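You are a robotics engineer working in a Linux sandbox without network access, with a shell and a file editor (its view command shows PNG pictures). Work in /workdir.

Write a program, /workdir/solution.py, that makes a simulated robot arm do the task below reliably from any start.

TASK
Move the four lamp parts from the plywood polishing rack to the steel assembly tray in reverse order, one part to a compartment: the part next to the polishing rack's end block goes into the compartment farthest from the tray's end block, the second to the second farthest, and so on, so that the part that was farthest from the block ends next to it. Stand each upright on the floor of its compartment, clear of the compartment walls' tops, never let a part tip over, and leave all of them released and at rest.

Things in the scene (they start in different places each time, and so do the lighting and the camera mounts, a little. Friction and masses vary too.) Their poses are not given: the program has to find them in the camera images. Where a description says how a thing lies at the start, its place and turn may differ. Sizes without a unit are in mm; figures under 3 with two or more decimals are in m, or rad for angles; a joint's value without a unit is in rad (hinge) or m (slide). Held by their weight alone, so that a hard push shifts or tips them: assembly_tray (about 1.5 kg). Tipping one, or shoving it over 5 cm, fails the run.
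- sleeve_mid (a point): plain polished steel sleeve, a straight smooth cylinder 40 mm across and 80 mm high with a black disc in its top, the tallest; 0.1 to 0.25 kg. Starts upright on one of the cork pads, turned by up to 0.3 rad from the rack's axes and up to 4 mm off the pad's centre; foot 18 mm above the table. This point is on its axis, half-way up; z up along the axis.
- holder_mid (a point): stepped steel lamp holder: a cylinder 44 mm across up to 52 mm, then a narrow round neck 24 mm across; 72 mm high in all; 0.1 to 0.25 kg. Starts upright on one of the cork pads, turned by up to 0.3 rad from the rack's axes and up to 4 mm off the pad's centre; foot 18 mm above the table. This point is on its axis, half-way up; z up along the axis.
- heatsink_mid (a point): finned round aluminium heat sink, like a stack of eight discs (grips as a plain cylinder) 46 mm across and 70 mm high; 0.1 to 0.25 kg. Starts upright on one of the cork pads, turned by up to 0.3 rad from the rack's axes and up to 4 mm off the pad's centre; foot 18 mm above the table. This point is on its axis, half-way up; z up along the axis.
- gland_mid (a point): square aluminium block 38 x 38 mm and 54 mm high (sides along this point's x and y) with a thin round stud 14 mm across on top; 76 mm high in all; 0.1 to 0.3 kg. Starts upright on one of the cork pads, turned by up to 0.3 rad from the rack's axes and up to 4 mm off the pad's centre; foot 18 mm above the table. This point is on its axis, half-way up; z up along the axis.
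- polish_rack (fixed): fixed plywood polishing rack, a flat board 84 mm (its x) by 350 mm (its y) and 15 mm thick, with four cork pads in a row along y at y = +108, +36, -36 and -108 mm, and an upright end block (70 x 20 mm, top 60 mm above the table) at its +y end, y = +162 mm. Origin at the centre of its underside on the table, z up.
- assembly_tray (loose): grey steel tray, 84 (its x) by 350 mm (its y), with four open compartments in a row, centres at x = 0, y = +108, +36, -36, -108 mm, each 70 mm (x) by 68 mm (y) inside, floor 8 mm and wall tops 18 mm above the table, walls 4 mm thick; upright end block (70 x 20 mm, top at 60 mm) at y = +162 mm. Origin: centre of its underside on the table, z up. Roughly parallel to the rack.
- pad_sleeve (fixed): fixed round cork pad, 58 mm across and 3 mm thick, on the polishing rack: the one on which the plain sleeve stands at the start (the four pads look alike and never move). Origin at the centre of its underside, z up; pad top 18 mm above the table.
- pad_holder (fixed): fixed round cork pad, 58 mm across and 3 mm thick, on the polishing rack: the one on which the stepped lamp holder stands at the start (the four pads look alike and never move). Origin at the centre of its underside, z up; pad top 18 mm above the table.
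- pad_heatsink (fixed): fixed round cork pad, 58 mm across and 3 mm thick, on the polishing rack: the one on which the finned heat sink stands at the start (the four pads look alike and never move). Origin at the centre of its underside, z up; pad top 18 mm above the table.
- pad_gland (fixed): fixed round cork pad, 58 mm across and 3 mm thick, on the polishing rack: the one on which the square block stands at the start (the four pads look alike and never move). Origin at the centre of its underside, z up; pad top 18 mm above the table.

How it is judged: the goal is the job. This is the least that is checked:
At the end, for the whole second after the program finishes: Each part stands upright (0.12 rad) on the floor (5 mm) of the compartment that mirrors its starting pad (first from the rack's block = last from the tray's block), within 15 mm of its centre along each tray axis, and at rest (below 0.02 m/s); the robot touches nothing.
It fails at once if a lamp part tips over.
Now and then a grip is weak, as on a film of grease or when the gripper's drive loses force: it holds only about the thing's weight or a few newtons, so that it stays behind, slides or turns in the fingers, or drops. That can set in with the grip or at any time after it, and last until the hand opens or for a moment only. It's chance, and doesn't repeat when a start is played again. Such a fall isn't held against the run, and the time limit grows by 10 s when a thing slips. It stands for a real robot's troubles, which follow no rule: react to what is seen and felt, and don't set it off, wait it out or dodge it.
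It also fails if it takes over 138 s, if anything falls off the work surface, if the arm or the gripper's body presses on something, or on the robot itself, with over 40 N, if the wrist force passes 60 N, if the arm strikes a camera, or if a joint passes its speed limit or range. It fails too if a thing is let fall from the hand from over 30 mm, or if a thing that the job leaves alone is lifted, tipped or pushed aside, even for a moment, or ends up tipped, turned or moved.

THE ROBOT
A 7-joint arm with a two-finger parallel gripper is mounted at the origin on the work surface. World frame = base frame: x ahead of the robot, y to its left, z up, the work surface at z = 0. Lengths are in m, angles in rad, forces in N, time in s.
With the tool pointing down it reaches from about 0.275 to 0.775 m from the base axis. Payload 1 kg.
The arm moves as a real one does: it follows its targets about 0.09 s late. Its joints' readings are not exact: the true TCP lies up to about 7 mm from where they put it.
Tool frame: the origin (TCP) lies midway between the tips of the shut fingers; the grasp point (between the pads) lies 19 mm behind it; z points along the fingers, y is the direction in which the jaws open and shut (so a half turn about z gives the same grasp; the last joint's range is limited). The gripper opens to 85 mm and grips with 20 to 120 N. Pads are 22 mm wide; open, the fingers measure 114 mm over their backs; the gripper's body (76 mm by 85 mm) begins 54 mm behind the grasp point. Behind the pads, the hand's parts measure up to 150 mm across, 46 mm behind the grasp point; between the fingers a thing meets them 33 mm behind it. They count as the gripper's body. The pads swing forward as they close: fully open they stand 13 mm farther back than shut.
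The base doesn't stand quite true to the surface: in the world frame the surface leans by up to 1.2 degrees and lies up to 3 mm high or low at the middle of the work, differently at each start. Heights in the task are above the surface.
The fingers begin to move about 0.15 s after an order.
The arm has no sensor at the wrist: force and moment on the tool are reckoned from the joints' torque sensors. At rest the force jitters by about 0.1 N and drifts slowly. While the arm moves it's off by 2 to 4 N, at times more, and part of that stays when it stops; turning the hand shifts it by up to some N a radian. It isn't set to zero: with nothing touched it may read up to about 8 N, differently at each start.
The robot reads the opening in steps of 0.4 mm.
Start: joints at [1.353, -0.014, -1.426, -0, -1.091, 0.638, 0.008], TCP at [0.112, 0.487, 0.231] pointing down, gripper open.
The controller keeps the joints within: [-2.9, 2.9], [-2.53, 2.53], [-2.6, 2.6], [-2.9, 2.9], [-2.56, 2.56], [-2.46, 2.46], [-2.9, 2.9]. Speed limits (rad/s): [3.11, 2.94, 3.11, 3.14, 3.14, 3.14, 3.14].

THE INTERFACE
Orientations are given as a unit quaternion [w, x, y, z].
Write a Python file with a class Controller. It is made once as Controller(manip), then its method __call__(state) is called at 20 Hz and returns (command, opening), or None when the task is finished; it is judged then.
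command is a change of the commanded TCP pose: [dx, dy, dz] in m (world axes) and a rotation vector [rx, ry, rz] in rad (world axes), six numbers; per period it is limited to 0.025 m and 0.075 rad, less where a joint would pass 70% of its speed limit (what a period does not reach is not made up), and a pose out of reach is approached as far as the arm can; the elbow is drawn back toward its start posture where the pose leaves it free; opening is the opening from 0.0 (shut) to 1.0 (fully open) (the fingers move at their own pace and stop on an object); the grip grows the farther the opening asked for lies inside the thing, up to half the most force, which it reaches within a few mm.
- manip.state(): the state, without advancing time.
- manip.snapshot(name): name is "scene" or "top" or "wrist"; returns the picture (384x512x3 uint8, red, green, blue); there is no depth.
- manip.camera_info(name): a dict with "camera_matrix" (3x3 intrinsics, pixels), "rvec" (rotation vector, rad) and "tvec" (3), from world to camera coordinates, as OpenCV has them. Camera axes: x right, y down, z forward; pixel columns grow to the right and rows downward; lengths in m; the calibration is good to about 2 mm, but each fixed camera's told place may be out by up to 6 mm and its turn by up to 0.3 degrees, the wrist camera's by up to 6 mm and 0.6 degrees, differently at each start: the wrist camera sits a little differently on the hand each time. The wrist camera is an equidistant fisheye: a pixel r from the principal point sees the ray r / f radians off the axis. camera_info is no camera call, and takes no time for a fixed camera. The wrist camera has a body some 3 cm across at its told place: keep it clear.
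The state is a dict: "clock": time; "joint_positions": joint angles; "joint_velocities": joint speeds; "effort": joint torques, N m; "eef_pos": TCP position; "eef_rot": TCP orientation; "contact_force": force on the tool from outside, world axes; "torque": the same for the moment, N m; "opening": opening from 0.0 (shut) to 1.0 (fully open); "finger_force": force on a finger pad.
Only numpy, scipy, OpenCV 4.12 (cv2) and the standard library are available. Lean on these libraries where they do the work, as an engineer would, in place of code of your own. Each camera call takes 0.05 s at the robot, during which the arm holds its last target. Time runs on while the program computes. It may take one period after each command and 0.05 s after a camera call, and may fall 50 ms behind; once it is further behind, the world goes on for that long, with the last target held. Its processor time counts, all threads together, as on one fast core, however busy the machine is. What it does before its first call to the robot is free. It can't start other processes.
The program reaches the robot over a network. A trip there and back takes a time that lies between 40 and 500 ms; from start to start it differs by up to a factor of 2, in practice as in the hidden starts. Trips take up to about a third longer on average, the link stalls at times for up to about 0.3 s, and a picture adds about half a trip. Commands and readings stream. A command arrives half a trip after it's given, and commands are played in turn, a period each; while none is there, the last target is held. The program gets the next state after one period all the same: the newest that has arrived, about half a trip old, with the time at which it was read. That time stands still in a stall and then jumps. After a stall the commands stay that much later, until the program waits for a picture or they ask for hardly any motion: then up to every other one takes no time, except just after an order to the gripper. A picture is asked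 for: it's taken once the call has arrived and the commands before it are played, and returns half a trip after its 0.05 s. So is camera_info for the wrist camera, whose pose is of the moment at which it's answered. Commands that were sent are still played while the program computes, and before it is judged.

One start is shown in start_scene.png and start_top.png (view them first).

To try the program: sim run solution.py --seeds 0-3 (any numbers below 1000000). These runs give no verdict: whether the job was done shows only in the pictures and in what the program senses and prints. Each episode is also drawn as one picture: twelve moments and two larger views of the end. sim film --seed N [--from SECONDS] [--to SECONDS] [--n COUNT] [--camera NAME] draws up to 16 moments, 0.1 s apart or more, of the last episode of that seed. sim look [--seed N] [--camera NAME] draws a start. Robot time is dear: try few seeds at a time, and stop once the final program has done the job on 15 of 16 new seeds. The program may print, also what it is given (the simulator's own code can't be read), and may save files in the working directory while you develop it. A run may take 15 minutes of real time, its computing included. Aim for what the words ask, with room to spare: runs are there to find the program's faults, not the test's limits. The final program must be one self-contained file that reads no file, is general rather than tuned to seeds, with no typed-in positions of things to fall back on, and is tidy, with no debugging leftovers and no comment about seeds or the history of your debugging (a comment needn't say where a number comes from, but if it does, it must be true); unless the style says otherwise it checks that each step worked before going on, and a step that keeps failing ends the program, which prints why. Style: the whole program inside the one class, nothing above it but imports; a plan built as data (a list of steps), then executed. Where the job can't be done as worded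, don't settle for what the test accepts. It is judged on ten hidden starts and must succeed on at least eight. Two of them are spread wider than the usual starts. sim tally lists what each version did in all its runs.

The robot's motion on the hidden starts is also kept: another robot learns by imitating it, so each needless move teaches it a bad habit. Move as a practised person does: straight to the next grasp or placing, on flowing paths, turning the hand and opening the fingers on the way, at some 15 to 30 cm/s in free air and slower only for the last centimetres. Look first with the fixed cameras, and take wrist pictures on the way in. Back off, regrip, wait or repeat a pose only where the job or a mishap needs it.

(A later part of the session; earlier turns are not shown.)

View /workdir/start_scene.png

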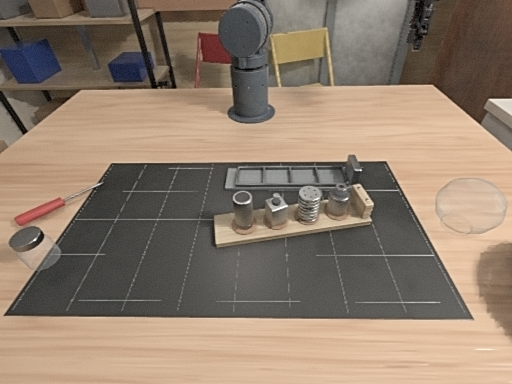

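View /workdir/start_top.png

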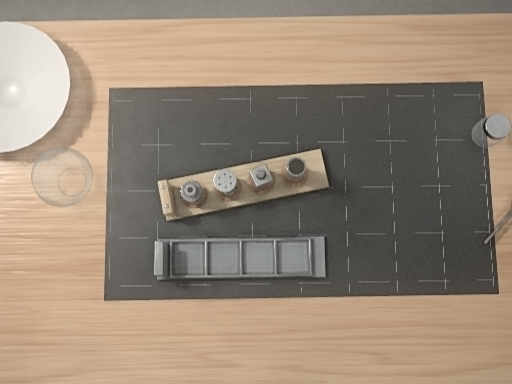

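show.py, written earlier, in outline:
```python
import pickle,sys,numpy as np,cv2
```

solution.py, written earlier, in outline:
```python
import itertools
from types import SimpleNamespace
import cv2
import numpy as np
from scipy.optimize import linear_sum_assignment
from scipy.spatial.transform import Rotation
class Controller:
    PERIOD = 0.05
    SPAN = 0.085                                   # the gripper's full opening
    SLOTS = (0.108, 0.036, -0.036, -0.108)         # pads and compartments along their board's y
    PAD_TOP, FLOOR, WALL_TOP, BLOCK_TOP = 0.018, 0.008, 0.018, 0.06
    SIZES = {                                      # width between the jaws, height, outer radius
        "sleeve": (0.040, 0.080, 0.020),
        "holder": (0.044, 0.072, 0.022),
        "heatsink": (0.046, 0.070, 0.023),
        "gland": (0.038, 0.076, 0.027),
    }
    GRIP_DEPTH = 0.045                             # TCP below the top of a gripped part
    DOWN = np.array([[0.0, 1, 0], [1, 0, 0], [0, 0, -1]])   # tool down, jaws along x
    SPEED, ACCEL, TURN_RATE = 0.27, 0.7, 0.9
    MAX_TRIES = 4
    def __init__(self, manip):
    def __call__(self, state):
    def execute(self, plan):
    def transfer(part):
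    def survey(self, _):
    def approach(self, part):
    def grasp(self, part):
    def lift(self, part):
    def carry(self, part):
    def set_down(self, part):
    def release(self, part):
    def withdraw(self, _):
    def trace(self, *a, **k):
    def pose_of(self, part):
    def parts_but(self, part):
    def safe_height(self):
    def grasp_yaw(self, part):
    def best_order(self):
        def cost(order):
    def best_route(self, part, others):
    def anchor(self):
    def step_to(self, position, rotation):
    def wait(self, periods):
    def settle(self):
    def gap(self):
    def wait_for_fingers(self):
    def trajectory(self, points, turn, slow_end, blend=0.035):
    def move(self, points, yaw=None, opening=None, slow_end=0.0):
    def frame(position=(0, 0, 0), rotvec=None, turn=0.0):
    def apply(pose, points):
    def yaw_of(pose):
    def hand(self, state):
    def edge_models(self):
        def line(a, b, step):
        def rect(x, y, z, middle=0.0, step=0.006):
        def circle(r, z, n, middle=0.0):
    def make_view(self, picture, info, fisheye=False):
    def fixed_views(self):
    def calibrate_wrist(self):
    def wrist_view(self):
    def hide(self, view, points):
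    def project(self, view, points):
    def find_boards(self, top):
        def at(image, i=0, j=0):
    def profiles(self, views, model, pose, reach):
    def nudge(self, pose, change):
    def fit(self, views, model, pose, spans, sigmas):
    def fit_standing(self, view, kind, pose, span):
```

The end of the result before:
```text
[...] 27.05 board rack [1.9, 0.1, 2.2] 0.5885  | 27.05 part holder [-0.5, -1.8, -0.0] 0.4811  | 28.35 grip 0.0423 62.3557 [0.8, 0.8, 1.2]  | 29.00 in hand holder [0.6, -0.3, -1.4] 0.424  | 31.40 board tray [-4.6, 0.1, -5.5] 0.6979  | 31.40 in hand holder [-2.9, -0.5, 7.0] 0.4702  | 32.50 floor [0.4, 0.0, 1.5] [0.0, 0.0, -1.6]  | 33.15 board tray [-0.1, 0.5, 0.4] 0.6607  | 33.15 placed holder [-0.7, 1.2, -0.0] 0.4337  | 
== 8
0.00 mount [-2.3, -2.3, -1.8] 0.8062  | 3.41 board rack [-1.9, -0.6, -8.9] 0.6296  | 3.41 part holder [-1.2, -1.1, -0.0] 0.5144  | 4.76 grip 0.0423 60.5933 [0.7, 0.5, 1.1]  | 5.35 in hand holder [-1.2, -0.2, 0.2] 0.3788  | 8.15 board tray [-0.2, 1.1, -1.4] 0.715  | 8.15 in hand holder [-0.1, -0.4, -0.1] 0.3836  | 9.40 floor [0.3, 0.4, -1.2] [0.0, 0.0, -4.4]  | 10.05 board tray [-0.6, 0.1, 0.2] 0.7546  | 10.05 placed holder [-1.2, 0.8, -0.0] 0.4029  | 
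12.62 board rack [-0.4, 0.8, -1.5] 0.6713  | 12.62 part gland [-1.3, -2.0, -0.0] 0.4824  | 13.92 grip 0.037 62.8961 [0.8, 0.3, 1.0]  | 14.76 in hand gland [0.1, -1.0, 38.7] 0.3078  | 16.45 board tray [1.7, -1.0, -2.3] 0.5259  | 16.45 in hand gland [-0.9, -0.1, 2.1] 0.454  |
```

```bash
cd /workdir; python3 show.py 6 l 4.6 8; python3 show.py 8 l 13.7 18 | awk 'NR%2'; sim film --seed 6 --from 5 --to 7.8 --n 16; python3 show.py 8 p 7 8 9; cp m1.png m2.png;  python3 show.py 6 p 3 4 5; python3 -c "
import cv2,numpy as np
cv2.imwrite('m1.png',np.vstack([cv2.imread('m1.png'),cv2.imread('m2.png')]))"
```

View /workdir/m1.png

View /workdir/pics/film_25_8.png

```text
4.62 grasp     [467.6  74.3  50.1] [0.3 0.4 0.8] [-1.8  1.9  0.7] 28.0 67.9 ff 0.0 cpu 0.000
4.67 grasp     [467.6  74.3  50.1] [0.3 0.4 0.8] [-1.9  1.9  0.7] 28.0 67.5 ff 0.0 cpu 0.000
4.72 grasp     [467.6  74.3  50.1] [0.4 0.4 0.8] [-2.   1.9  0.5] 28.0 61.1 ff 0.0 cpu 0.000
4.78 grasp     [467.6  74.3  50.1] [0.4 0.4 0.8] [-2.   1.9  0.6] 28.0 53.7 ff 0.0 cpu 0.000
4.83 grasp     [467.6  74.3  50.1] [0.4 0.4 0.8] [-2.   2.   0.5] 28.0 46.2 ff 0.0 cpu 0.000
4.88 grasp     [467.6  74.3  50.1] [0.4 0.5 0.9] [-8.7  1.9 27.8] 28.0 39.1 ff 43.0 cpu 0.000
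4.92 lift      [467.6  74.3  50.6] [0.6 0.5 0.6] [-4.7  1.8 24.5] 28.0 38.7 ff 58.7 cpu 0.000
4.97 lift      [467.6  74.3  51.6] [ 0.6  0.5 -0.5] [-4.9  1.9 24.4] 28.0 38.7 ff 58.7 cpu 0.000
5.03 lift      [467.6  74.3  53.9] [ 0.6  0.5 -2.7] [-4.9  2.  24.5] 28.0 38.7 ff 58.7 cpu 0.000
5.08 lift      [467.6  74.3  57.4] [ 0.6  0.4 -6.5] [-2.   1.2  2.1] 28.0 38.7 ff 60.3 cpu 0.000
5.12 lift      [467.6  74.3  61.5] [  0.6   0.4 -10.5] [-2.   2.1 -0.5] 28.0 38.7 ff 46.8 cpu 0.001
5.17 lift      [467.6  74.3  65. ] [  0.6   0.4 -14. ] [-1.4  2.   0.1] 28.0 39.4 ff 4.5 cpu 0.000
5.22 lift      [467.6  74.3  67.3] [ -0.6   0.2 -15.8] [-1.7  2.2 -1. ] 28.0 39.4 ff 3.4 cpu 0.000
5.28 lift      [467.6  74.3  68.3] [ -3.   -0.2 -14.7] [-2.2  2.1 -1.7] 28.0 39.4 ff 5.4 cpu 0.000
5.33 lift      [467.6  74.3  68.7] [ -3.4  -0.3 -11.2] [-3.7  2.6 -1.1] 28.0 39.4 ff 6.1 cpu 0.000
5.38 carry     [468.   74.3  68.7] [-2.6 -0.  -6.6] [-4.5  3.4 -0.2] 28.0 39.1 ff 6.2 cpu 0.007
5.54 carry     [469.2  74.2  68.7] [-0.7  0.6  0.6] [-3.3  3.3  0.4] 28.0 39.1 ff 6.3 cpu 0.000
5.59 carry     [471.7  74.1  68.7] [-3.3  0.7  0.6] [-3.   3.2  0.5] 28.0 39.1 ff 6.3 cpu 0.000
5.64 carry     [475.7  73.8  68.7] [-7.5  0.9  0.6] [-3.   3.2 -0.2] 28.0 39.1 ff 6.3 cpu 0.000
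5.69 carry     [481.5  73.5  68.7] [-13.1   1.1   1.2] [-3.8  3.4  0. ] 28.0 39.1 ff 6.2 cpu 0.000
5.74 carry     [489.   72.8  68.7] [-19.5   1.6   2.2] [-4.5  3.9  0.5] 28.0 39.1 ff 6.3 cpu 0.000
5.79 carry     [497.9  71.   68.7] [-25.6   3.1   3. ] [-5.9  3.5  0.4] 28.0 39.1 ff 6.3 cpu 0.000
5.84 carry     [507.8  67.9  68.7] [-29.9   6.1   3.3] [-4.6  3.5  0.8] 28.0 39.1 ff 6.3 cpu 0.000
5.89 carry     [517.7  63.   68.7] [-32.9  10.5   3.3] [-3.2  3.6  0.3] 28.0 39.1 ff 6.3 cpu 0.000
5.94 carry     [527.1  56.5  68.7] [-34.1  15.8   3.1] [-3.9  4.3 -0.1] 28.0 39.1 ff 6.3 cpu 0.001
5.99 carry     [535.9  48.3  68.7] [-33.5  21.6   3. ] [-3.7  5.2 -0.8] 28.0 39.1 ff 6.3 cpu 0.000
6.04 carry     [544.1  38.7  68.7] [-31.6  27.4   2.9] [-3.1  6.6 -0.9] 28.0 39.1 ff 6.3 cpu 0.000
6.09 carry     [552.4  28.7  68.7] [-29.9  32.    2.8] [-1.7  6.4  0.9] 28.0 39.1 ff 7.1 cpu 0.000
6.14 carry     [560.9  18.5  68.7] [-28.9  34.9   2.7] [-1.3  6.3  0. ] 28.0 37.7 ff 65.4 cpu 0.000
6.19 carry     [569.3   8.4  68.7] [-28.7  36.2   2.5] [-2.1  5.1 -1.5] 28.0 37.7 ff 64.6 cpu 0.000
6.24 carry     [577.8  -1.7  68.7] [-29.1  36.4   2.4] [-1.6  6.5  0.1] 28.0 37.7 ff 64.6 cpu 0.000
6.29 carry     [586.2 -11.8  68.7] [-29.5  36.2   2.3] [-2.6  5.6 -0.1] 28.0 37.7 ff 64.6 cpu 0.000
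6.34 carry     [594.6 -22.   68.7] [-29.7  35.9   2.3] [-2.1  5.4 -1.1] 28.0 37.7 ff 64.6 cpu 0.000
6.39 carry     [603.1 -32.1  68.7] [-29.7  35.7   2.4] [-3.3  5.  -1.9] 28.0 37.7 ff 64.6 cpu 0.000
6.44 carry     [611.4 -42.   68.7] [-29.5  35.5   2.5] [-4.2  3.3 -0.8] 28.0 37.7 ff 64.6 cpu 0.000
6.49 carry     [619.2 -51.4  68.7] [-28.8  34.7   2.6] [-3.7  3.9 -2. ] 28.0 37.7 ff 64.6 cpu 0.000
6.54 carry     [626.1 -59.7  68.7] [-29.7  33.1   2.5] [-10.6   3.9   1.2] 28.0 37.7 ff 65.1 cpu 0.000
6.59 carry     [632.  -66.8  68.7] [-27.   30.2   2.6] [-6.   5.1  0.7] 28.0 37.7 ff 65.0 cpu 0.000
6.64 carry     [636.8 -72.5  68.7] [-22.4  26.2   2.7] [-4.2  4.5 -0.1] 28.0 37.7 ff 65.0 cpu 0.000
6.69 carry     [640.5 -77.   68.7] [-17.7  21.6   2.8] [-2.8  3.9  2.7] 28.0 37.7 ff 65.2 cpu 0.000
6.74 carry     [643.1 -80.1  68.7] [-13.3  16.7   3.1] [-2.1  4.8  4.2] 28.0 37.7 ff 65.3 cpu 0.000
6.79 carry     [644.7 -82.   68.7] [-9.1 12.   3.3] [-2.   5.4  2.9] 28.0 37.7 ff 65.2 cpu 0.000
6.84 carry     [645.4 -82.9  68.7] [-5.5  7.6  3.3] [-1.5  5.   2.9] 28.0 37.7 ff 65.3 cpu 0.000
6.89 carry     [645.7 -83.2  68.7] [-2.5  4.1  3.2] [-2.4  5.3  5.5] 28.0 37.7 ff 65.4 cpu 0.000
6.94 carry     [645.7 -83.2  68.7] [-0.4  1.7  3.2] [-2.4  6.1  7.8] 28.0 37.7 ff 65.7 cpu 0.000
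6.99 carry     [645.7 -83.2  68.7] [0.7 0.5 3.1] [-2.7  6.   7.5] 28.0 37.7 ff 65.7 cpu 0.000
7.04 carry     [645.7 -83.2  68.7] [1.1 0.1 3.2] [-3.2  6.1  6.9] 28.0 37.7 ff 65.6 cpu 0.000
7.09 set_down  [646.1 -83.3  68.7] [0.7 0.2 3.3] [-3.2  6.2  6.5] 28.0 37.7 ff 65.6 cpu 0.040
7.27 set_down  [647.  -83.6  68.5] [-0.3  0.4  3.5] [-3.2  6.2  6.7] 28.0 37.7 ff 65.6 cpu 0.000
7.32 set_down  [649.1 -84.2  68. ] [-2.3  1.1  3.9] [-3.3  6.2  6.7] 28.0 37.7 ff 65.6 cpu 0.000
7.37 set_down  [652.3 -85.2  67. ] [-5.6  2.   5. ] [-3.3  6.   6.3] 28.0 37.7 ff 65.6 cpu 0.000
7.42 set_down  [656.6 -86.5  65. ] [-9.6  3.3  6.9] [-3.8  5.9  6.5] 28.0 37.7 ff 65.5 cpu 0.000
7.47 set_down  [661.  -87.8  61.7] [-12.8   4.4  10.1] [-4.8  5.5  9.2] 28.0 37.7 ff 65.8 cpu 0.000
13.72 grasp     [488.2  79.7  42. ] [0.4 0.3 0.8] [ 3.2 -1.3  1.9] 26.0 54.4 ff 0.0 cpu 0.000
13.82 grasp     [488.2  79.7  42. ] [0.4 0.3 0.8] [-3.4 -1.9  3.4] 26.0 39.1 ff 0.6 cpu 0.000
13.92 lift      [488.2  79.7  42.5] [0.8 0.3 0.6] [ 0.6 -1.6 24.7] 26.0 37.0 ff 62.9 cpu 0.000
14.02 lift      [488.2  79.7  45.9] [ 0.8  0.3 -3.1] [ 5.2 -0.5  7.6] 26.0 37.0 ff 61.7 cpu 0.000
14.12 lift      [488.2  79.7  55.1] [  0.8   0.3 -12.3] [ 3.5 -0.8  0.4] 26.0 37.3 ff 27.3 cpu 0.000
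14.22 lift      [488.2  79.7  70.3] [ -0.2   0.1 -27.1] [ 5.1 -0.4 -1.1] 26.0 37.3 ff 23.7 cpu 0.000
14.32 lift      [488.2  79.7  85.4] [ -4.8  -0.7 -35.7] [ 3.7 -1.1 -2. ] 26.0 37.3 ff 19.0 cpu 0.000
14.42 lift      [488.2  79.7  94.7] [ -3.1  -0.4 -27.1] [ 3.8 -2.3 -0.6] 26.0 36.2 ff 0.0 cpu 0.000
14.52 lift      [488.2  79.7  98.1] [  1.4   0.4 -10.9] [ 4.1 -0.5  1.4] 26.0 25.9 ff 0.0 cpu 0.000
14.62 carry     [488.6  79.5  98.5] [ 2.4  0.8 -0.3] [4.5 0.1 1. ] 26.0 25.9 ff 0.0 cpu 0.004
14.86 carry     [492.   78.1  98.5] [-2.9  1.9  1.6] [ 4.6 -0.8  0.3] 26.0 25.9 ff 0.0 cpu 0.000
14.96 carry     [501.2  74.2  98.5] [-12.3   5.4   1.7] [ 4.2 -0.5  0.1] 26.0 25.9 ff 0.0 cpu 0.000
15.05 carry     [516.8  67.6  98.5] [-26.5  10.3   2.1] [ 2.3 -0.3  0.5] 26.0 25.9 ff 0.0 cpu 0.000
15.16 carry     [538.2  58.6  98.5] [-36.8  15.2   2.3] [ 1.7 -0.6  3.8] 26.0 25.9 ff 0.0 cpu 0.000
15.26 carry     [562.4  48.3  98.5] [-44.7  18.7   2.1] [2.  0.5 4. ] 26.0 25.9 ff 0.0 cpu 0.000
15.36 carry     [586.9  38.   98.5] [-47.6  19.8   2. ] [0.4 0.8 1.7] 26.0 25.9 ff 0.0 cpu 0.000
15.46 carry     [611.3  27.6  98.5] [-47.5  19.7   1.9] [ 2.2 -0.2  1.6] 26.0 25.9 ff 0.0 cpu 0.000
15.56 carry     [635.7  17.3  98.5] [-47.3  19.4   1.7] [ 1.4 -0.4  2. ] 26.0 25.9 ff 0.0 cpu 0.000
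15.66 carry     [660.    7.   98.5] [-47.2  19.3   1.6] [-0.3 -0.5  0.7] 26.0 25.9 ff 0.0 cpu 0.000
15.76 carry     [681.4  -2.1  98.5] [-44.3  18.    1.6] [ 0.9 -0.3  1.6] 26.0 25.9 ff 0.0 cpu 0.000
15.86 carry     [697.   -8.6  98.5] [-35.7  14.4   1.6] [ 2.1 -0.6  3.5] 26.0 25.9 ff 0.0 cpu 0.000
15.96 carry     [706.1 -12.5  98.5] [-23.4   9.2   1.5] [1.8 0.6 1.8] 26.0 25.9 ff 0.0 cpu 0.000
16.06 carry     [709.5 -14.   98.5] [-11.3   4.1   1.1] [ 1.4 -0.6  0.9] 26.0 25.9 ff 0.0 cpu 0.000
16.16 carry     [709.9 -14.1  98.5] [-2.9  0.5  0.7] [ 0.3 -1.5  1.2] 26.0 25.9 ff 0.0 cpu 0.000
16.26 carry     [709.9 -14.1  98.5] [-0.1 -0.5  0.5] [-0.2 -1.9  1.6] 26.0 25.9 ff 0.0 cpu 0.000
16.50 set_down  [710.3 -14.3  97.1] [-0.1 -0.3  2.1] [-0.5 -1.6  1.6] 26.0 25.9 ff 0.0 cpu 0.000
16.60 set_down  [710.9 -14.6  91.2] [-0.6 -0.   8.1] [-0.5 -1.5  1.5] 26.0 25.9 ff 0.0 cpu 0.000
16.70 set_down  [711.3 -14.9  79. ] [-0.2  0.2 20.5] [-0.2 -1.8  1.9] 26.0 25.9 ff 0.0 cpu 0.000
16.80 set_down  [711.5 -15.   62.3] [ 1.1  0.3 33.7] [-0.6 -1.5  3.4] 26.0 25.9 ff 0.0 cpu 0.000
16.90 set_down  [711.5 -15.   48.1] [ 1.9  0.3 34.3] [ 0.6 -1.5  3.6] 26.0 25.9 ff 0.0 cpu 0.000
17.00 set_down  [711.5 -15.   39.6] [ 0.1  0.3 22.9] [ 0.1 -2.1  3.1] 26.0 25.9 ff 0.0 cpu 0.000
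17.10 set_down  [711.5 -15.   35.1] [-2.   0.3 10.5] [1.2 0.6 2.2] 26.0 25.9 ff 0.0 cpu 0.000
17.20 set_down  [711.5 -15.   33.7] [-1.8  0.3  3.5] [0.7 0.6 2.7] 26.0 25.9 ff 0.0 cpu 0.000
17.30 set_down  [711.5 -15.   33.7] [-0.4  0.3  1.1] [0.6 0.6 2.5] 26.0 25.9 ff 0.0 cpu 0.000
17.40 set_down  [711.5 -15.   32.3] [0.3 0.3 2.4] [0.6 0.5 2.4] 26.0 25.9 ff 0.0 cpu 0.000
17.50 set_down  [711.5 -15.   30.9] [0.5 0.3 3.8] [0.4 0.4 2.5] 26.0 25.9 ff 0.0 cpu 0.000
17.60 set_down  [711.5 -15.   29.5] [0.9 0.3 4.6] [0.2 0.6 2.5] 26.0 25.9 ff 0.0 cpu 0.000
17.70 set_down  [711.5 -15.   28.1] [0.5 0.3 4. ] [0.1 0.7 2.2] 26.0 25.9 ff 0.0 cpu 0.000
17.80 set_down  [711.5 -15.   26.7] [0.1 0.3 3.4] [0.1 0.2 2.1] 26.0 25.9 ff 0.0 cpu 0.000
17.90 set_down  [711.5 -15.   25.3] [0.  0.3 3.2] [0.8 0.  2.5] 26.0 25.9 ff 0.0 cpu 0.000
18.00 set_down  [711.5 -15.   23.9] [0.1 0.3 3.3] [ 0.8 -0.   2.5] 26.0 25.9 ff 0.0 cpu 0.000
picture: /workdir/pics/part_0_6.png
```

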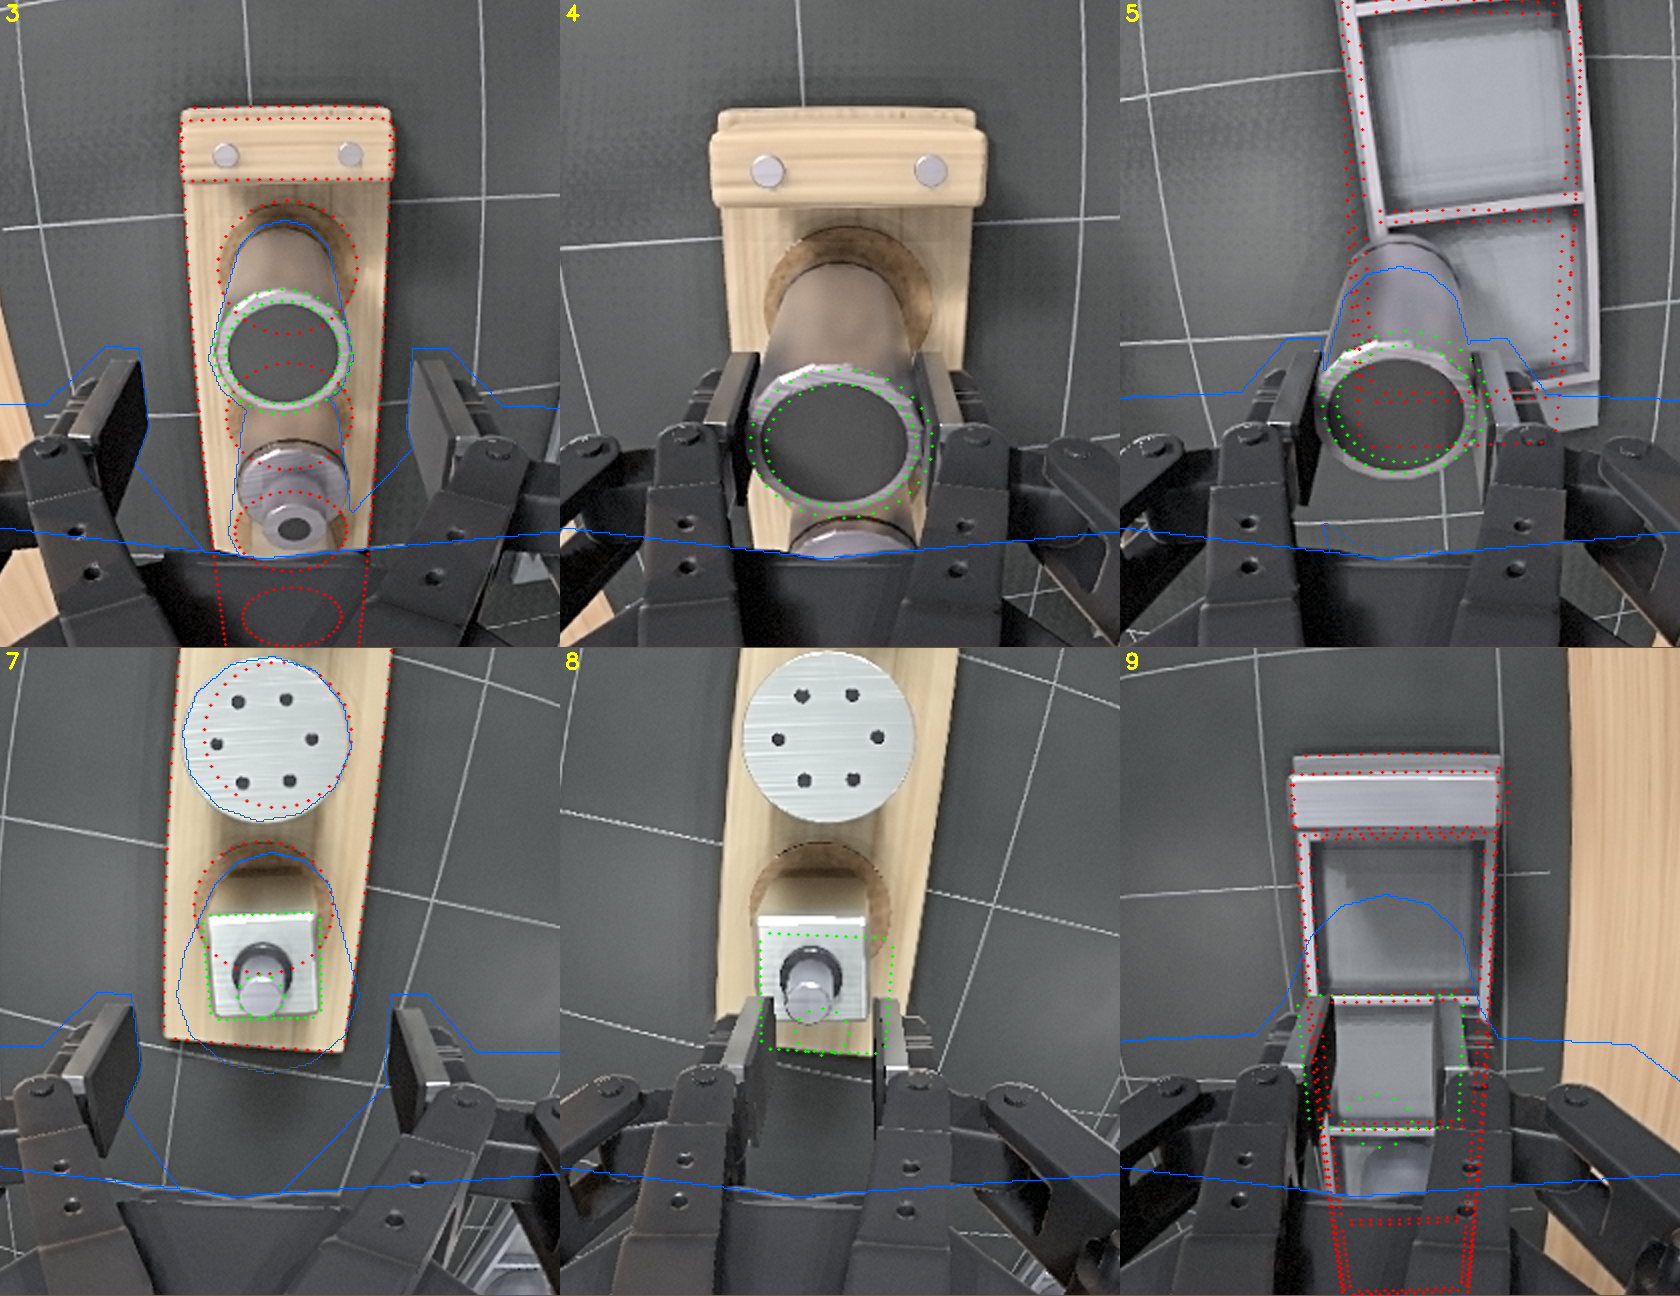

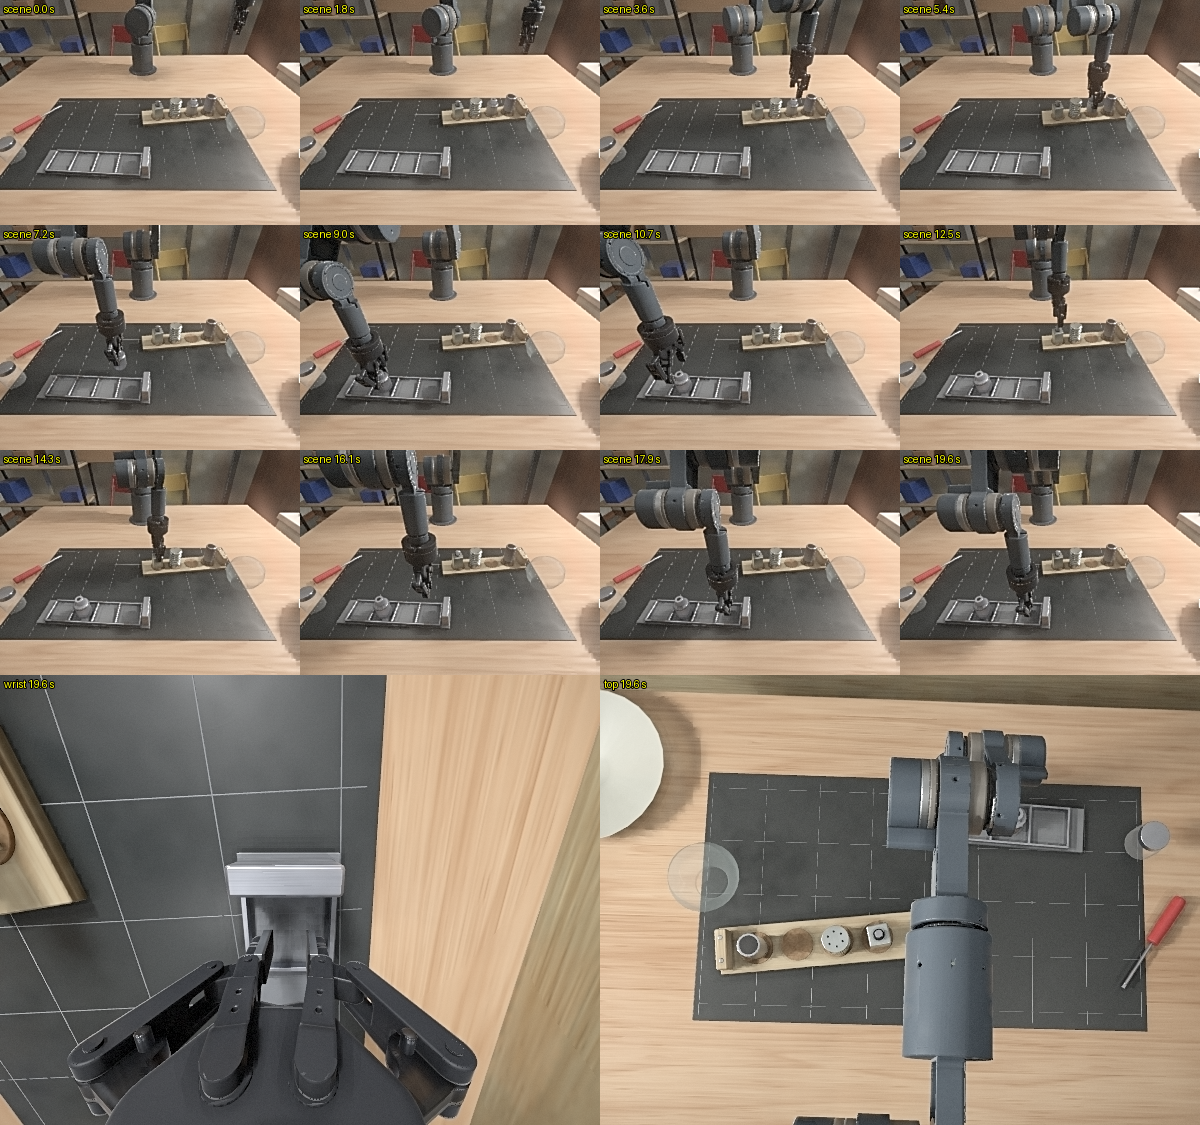

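```bash
cd /workdir; cat > ff.py <<'E'
from show import *
import itertools
for s in sys.argv[1:]:
    D=load(s);o=[]
    for k,g in itertools.groupby(D['log'],key=lambda l:l[2]<.5):
        g=[l for l in g if l[3] in('lift','carry','set_down')]
        if k and g:
            f=np.array([l[0]['finger_force'] for l in g]);w=np.array([l[0]['opening'] for l in g])*85
            o.append(f"t{g[0][0]['clock']:.1f} ff {f.min():.1f}/{np.median(f):.1f}/{f.max():.1f} w {w.min():.1f}-{w.max():.1f}")
    print(s,' | '.join(o))
E
python3 ff.py 0 1 2 3 4 5 6 7 8; python3 show.py 7 l 28.2 32.6 | awk 'NR%2'; python3 show.py 7 p 16 17 18; cp m1.png m2.png;python3 show.py 0 p 4 5 6; python3 -c "
import cv2,numpy as np
cv2.imwrite('m1.png',np.vstack([cv2.imread('m1.png'),cv2.imread('m2.png')]))"
```

View /workdir/m1.png

```text
0 t6.0 ff 60.0/60.0/62.4 w 36.6-37.0 | t14.9 ff 59.7/60.2/60.2 w 38.7-38.7 | t22.4 ff 60.4/60.8/60.9 w 42.3-42.3 | t31.1 ff 60.9/61.2/61.3 w 44.8-44.8
1 t5.6 ff 60.3/61.0/61.0 w 44.8-44.8 | t14.7 ff 59.8/59.9/61.8 w 37.0-37.0 | t22.6 ff 59.8/60.8/61.0 w 42.3-42.3 | t29.7 ff 59.8/60.1/60.1 w 38.4-38.7
2 t5.7 ff 60.4/60.4/63.3 w 36.6-36.6 | t13.9 ff 59.3/60.2/60.4 w 38.4-38.4 | t21.1 ff 60.1/61.3/61.4 w 44.8-44.8 | t28.4 ff 59.5/61.0/61.0 w 42.3-42.3
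3 t5.6 ff 61.1/61.1/63.7 w 37.0-37.0 | t12.9 ff 60.6/60.9/61.9 w 42.3-42.3 | t20.2 ff 61.0/61.2/62.2 w 44.8-44.8 | t27.3 ff 60.2/60.4/60.9 w 38.4-38.7
4 t4.9 ff 60.1/60.1/62.6 w 36.6-36.6 | t13.7 ff 59.9/60.2/60.2 w 38.4-38.7 | t20.4 ff 60.8/60.8/61.5 w 42.3-42.3 | t27.7 ff 60.5/61.1/61.3 w 44.8-44.8
5 t5.6 ff 60.1/60.2/60.2 w 38.4-38.4 | t13.0 ff 59.8/59.8/62.2 w 36.6-37.0 | t19.9 ff 60.0/61.0/61.0 w 42.3-42.3 | t26.9 ff 61.2/61.2/61.2 w 44.8-44.8
6 t4.9 ff 3.4/64.6/65.8 w 37.7-39.4
7 t5.4 ff 60.5/60.5/62.6 w 36.6-36.6 | t13.2 ff 61.2/61.3/61.9 w 44.8-44.8 | t20.6 ff 59.9/60.3/60.4 w 38.7-38.7 | t28.4 ff 12.1/64.5/64.5 w 41.9-43.4
8 t4.8 ff 60.5/61.0/61.0 w 42.3-42.3 | t13.9 ff 0.0/0.0/62.9 w 25.9-37.3
28.20 grasp     [639.6 212.8  40.9] [0.5 0.7 1. ] [ 0.5 -4.4  1.8] 32.0 52.9 ff 0.0 cpu 0.000
28.30 grasp     [639.6 212.8  40.9] [0.8 0.8 1.2] [-0.3 -4.2 24.7] 32.0 42.3 ff 63.2 cpu 0.000
28.40 lift      [639.6 212.8  42.3] [ 0.8  0.8 -0.1] [-0.6 -4.6 20. ] 32.0 42.3 ff 62.4 cpu 0.000
28.50 lift      [639.6 212.8  47.5] [ 0.8  0.8 -5.3] [-0.5 -4.7 20.1] 32.0 42.3 ff 62.4 cpu 0.000
28.60 lift      [639.6 212.8  55.9] [  0.8   0.8 -13.7] [-0.6 -4.7 20.1] 32.0 42.3 ff 62.4 cpu 0.000
28.70 lift      [639.6 212.8  61.1] [ -0.2   0.4 -18.6] [ 1.3 -3.5 -1. ] 32.0 42.3 ff 60.8 cpu 0.000
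28.80 lift      [639.6 212.8  62.5] [ -3.5  -0.7 -15. ] [ 0.3 -2.5 -3.2] 32.0 42.3 ff 60.9 cpu 0.000
29.05 carry     [639.  211.3  62.5] [1.1 2.2 0.1] [ 0.4 -2.3 -2.5] 32.0 42.3 ff 60.9 cpu 0.000
29.15 carry     [636.8 205.1  62.5] [2.9 8.2 0.1] [ 1.  -2.1 -3. ] 32.0 42.3 ff 60.9 cpu 0.000
29.25 carry     [632.3 192.6  62.5] [ 7.5 19.2  1.7] [ 1.4 -1.5 -2.7] 32.0 42.3 ff 60.9 cpu 0.000
29.35 carry     [625.5 173.7  62.5] [12.9 31.9  3. ] [ 1.7 -0.9 -1.5] 32.0 42.3 ff 60.9 cpu 0.000
29.45 carry     [617.  150.   62.5] [15.8 42.   2. ] [ 2.2 -0.  -2.8] 32.0 42.3 ff 60.9 cpu 0.000
29.55 carry     [608.  125.1  62.5] [17.1 47.2  1.4] [ 1.3  0.3 -1.2] 32.0 42.3 ff 60.9 cpu 0.000
29.65 carry     [599.1 100.3  62.5] [17.4 48.   1.6] [-0.9 -1.  -1.4] 32.0 42.3 ff 60.9 cpu 0.000
29.75 carry     [590.1  75.5  62.5] [17.3 47.6  1.9] [-0.5 -1.  -1. ] 32.0 42.3 ff 60.9 cpu 0.000
29.85 carry     [581.2  50.6  62.5] [17.3 47.4  2.1] [-0.  -1.3 -0.9] 32.0 42.6 ff 49.1 cpu 0.000
29.95 carry     [572.3  25.8  62.5] [17.3 47.4  2.1] [ 1.2 -0.6 -0. ] 32.0 43.4 ff 12.1 cpu 0.000
30.05 carry     [563.3   0.9  62.5] [17.3 47.4  2.1] [ 0.8 -0.1 -0.7] 32.0 41.9 ff 64.4 cpu 0.000
30.15 carry     [554.4 -23.9  62.5] [17.3 47.4  2.1] [-2.3  0.6 -0.1] 32.0 41.9 ff 64.4 cpu 0.000
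30.25 carry     [545.4 -48.7  62.5] [17.3 47.4  2.1] [-0.4  0.  -0.8] 32.0 41.9 ff 64.4 cpu 0.000
30.35 carry     [536.8 -72.7  62.5] [16.9 46.5  2.1] [-0.9 -0.6 -1.4] 32.0 41.9 ff 64.5 cpu 0.000
30.45 carry     [527.1 -91.7  62.5] [17.6 40.8  2.1] [ 0.7  0.3 -0.3] 32.0 41.9 ff 64.5 cpu 0.000
30.55 carry     [ 513.4 -104.4   62.5] [22.7 29.9  2.1] [ 0.8  1.1 -2.3] 32.0 41.9 ff 64.5 cpu 0.000
30.65 carry     [ 495.1 -111.7   62.5] [31.3 18.2  2.1] [-0.4 -0.1 -0.8] 32.0 41.9 ff 64.5 cpu 0.000
30.75 carry     [ 476.2 -114.7   62.5] [36.4  8.7  1.9] [-0.3  0.6 -1.6] 32.0 41.9 ff 64.5 cpu 0.000
30.85 carry     [ 463.  -116.6   62.5] [31.2  3.9  1.7] [ 1.6 -1.6 -1.6] 32.0 41.9 ff 64.5 cpu 0.001
30.95 carry     [ 456.5 -117.6   62.5] [18.4  2.2  1.6] [ 0.6 -1.3 -2.4] 32.0 41.9 ff 64.5 cpu 0.000
31.05 carry     [ 454.9 -117.8   62.5] [6.6 1.  1.9] [ 0.7 -1.7 -1.9] 32.0 41.9 ff 64.5 cpu 0.000
31.15 carry     [ 454.9 -117.8   62.5] [1.3 0.2 2.1] [ 1.6 -1.8 -2.2] 32.0 41.9 ff 64.5 cpu 0.000
31.25 set_down  [ 454.7 -117.7   62.1] [ 1.  -0.   2.3] [ 2.4 -1.9 -1.9] 32.0 41.9 ff 64.5 cpu 0.018
31.50 set_down  [ 452.9 -117.4   59.6] [ 2.8 -0.6  4.9] [ 2.1 -1.7 -2. ] 32.0 41.9 ff 64.5 cpu 0.000
31.60 set_down  [ 450.9 -117.    51.7] [ 4.7 -1.  12.3] [ 2.2 -2.  -1.2] 32.0 41.9 ff 64.5 cpu 0.000
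31.70 set_down  [ 450.  -116.8   42.3] [ 3.2 -0.6 17.7] [ 1.8 -2.   0.5] 32.0 41.9 ff 64.5 cpu 0.000
31.80 set_down  [ 449.8 -116.8   36.5] [ 0.6  0.1 16.1] [ 0.6 -1.2 -0.5] 32.0 41.9 ff 64.5 cpu 0.000
31.90 set_down  [ 449.8 -116.8   33.7] [-0.4  0.3  9.8] [-0.2 -1.6 -0.6] 32.0 41.9 ff 64.5 cpu 0.000
32.00 set_down  [ 449.8 -116.8   33.3] [-1.2  0.5  3.4] [-0.4 -2.   0.1] 32.0 41.9 ff 64.5 cpu 0.000
32.10 set_down  [ 449.8 -116.8   32.6] [-0.7  0.4  1.3] [-0.2 -1.7  0.8] 32.0 41.9 ff 64.5 cpu 0.000
32.20 set_down  [ 449.8 -116.8   31.2] [-0.2  0.3  2.5] [-0.3 -1.5  1.1] 32.0 41.9 ff 64.5 cpu 0.000
32.30 set_down  [ 449.8 -116.8   29.8] [0.5 0.1 3.9] [-0.8 -1.2  1.1] 32.0 41.9 ff 64.5 cpu 0.000
32.40 set_down  [ 449.8 -116.8   28.4] [0.7 0.  4.1] [-0.7 -1.3  0.6] 32.0 41.9 ff 64.5 cpu 0.000
32.50 release   [ 449.8 -116.8   27.7] [0.4 0.  3.1] [-3.2 -4.2 19.6] 72.0 41.9 ff 66.6 cpu 0.000
32.60 release   [ 449.8 -116.8   27.7] [ 0.4 -0.1  3. ] [-7.  -1.  27.8] 72.0 41.9 ff 67.4 cpu 0.000
```

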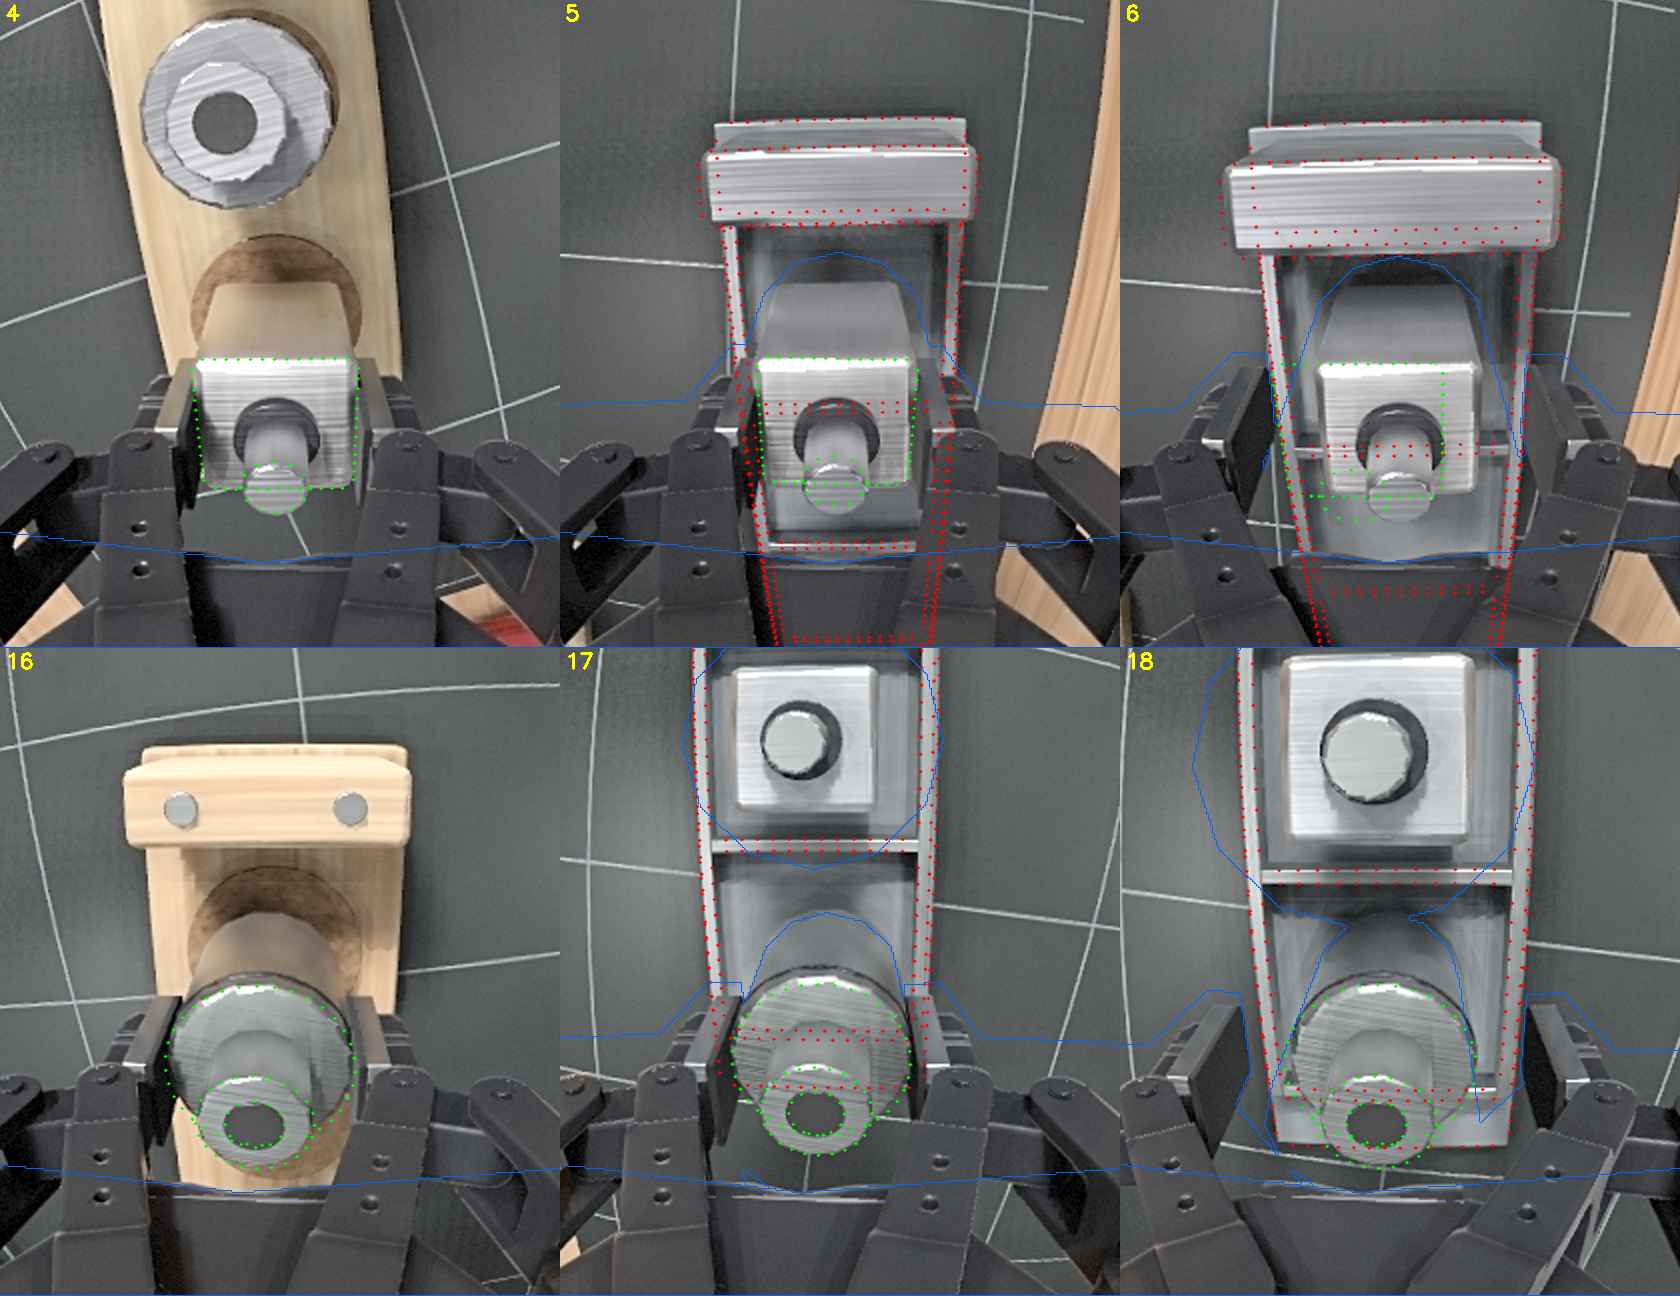

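```bash
cd /workdir; cat > a.py <<'E'
from show import *
from solution import Controller
from types import SimpleNamespace as NS
c=Controller(None)
# rectified crops of each part at its top plane from the hover pictures
rows=[]
for kind,z in (('sleeve',.08),('holder',.052),('holder',.072),('heatsink',.07),('gland',.054)):
    T=[]
    for s in (0,1,2,4,5,7):
        D=load(s)
        for t,e in D['tr']:
            if e and ' part '+kind in t:
                v=c.make_view(D['pics'][e['pic']][1],D['infos']['wrist'],True);v.from_world=e['T']
                g=np.linspace(-.028,.028,281);X,Y=np.meshgrid(g,g[::-1])
                uv=c.project(v,c.apply(e['pose'],np.c_[X.ravel(),Y.ravel(),np.full(X.size,z)])).reshape(281,281,2).astype(np.float32)
                im=cv2.remap(D['pics'][e['pic']][1][...,::-1].copy(),uv,None,cv2.INTER_CUBIC)
                for k in range(-25,26,5): cv2.circle(im,(140+5*k,140),1,(0,0,255),-1);cv2.circle(im,(140,140+5*k),1,(0,0,255),-1)
                T.append(im)
    rows.append(np.hstack(T))
cv2.imwrite('m1.png',np.vstack(rows))
E
python3 a.py
```

View /workdir/m1.png

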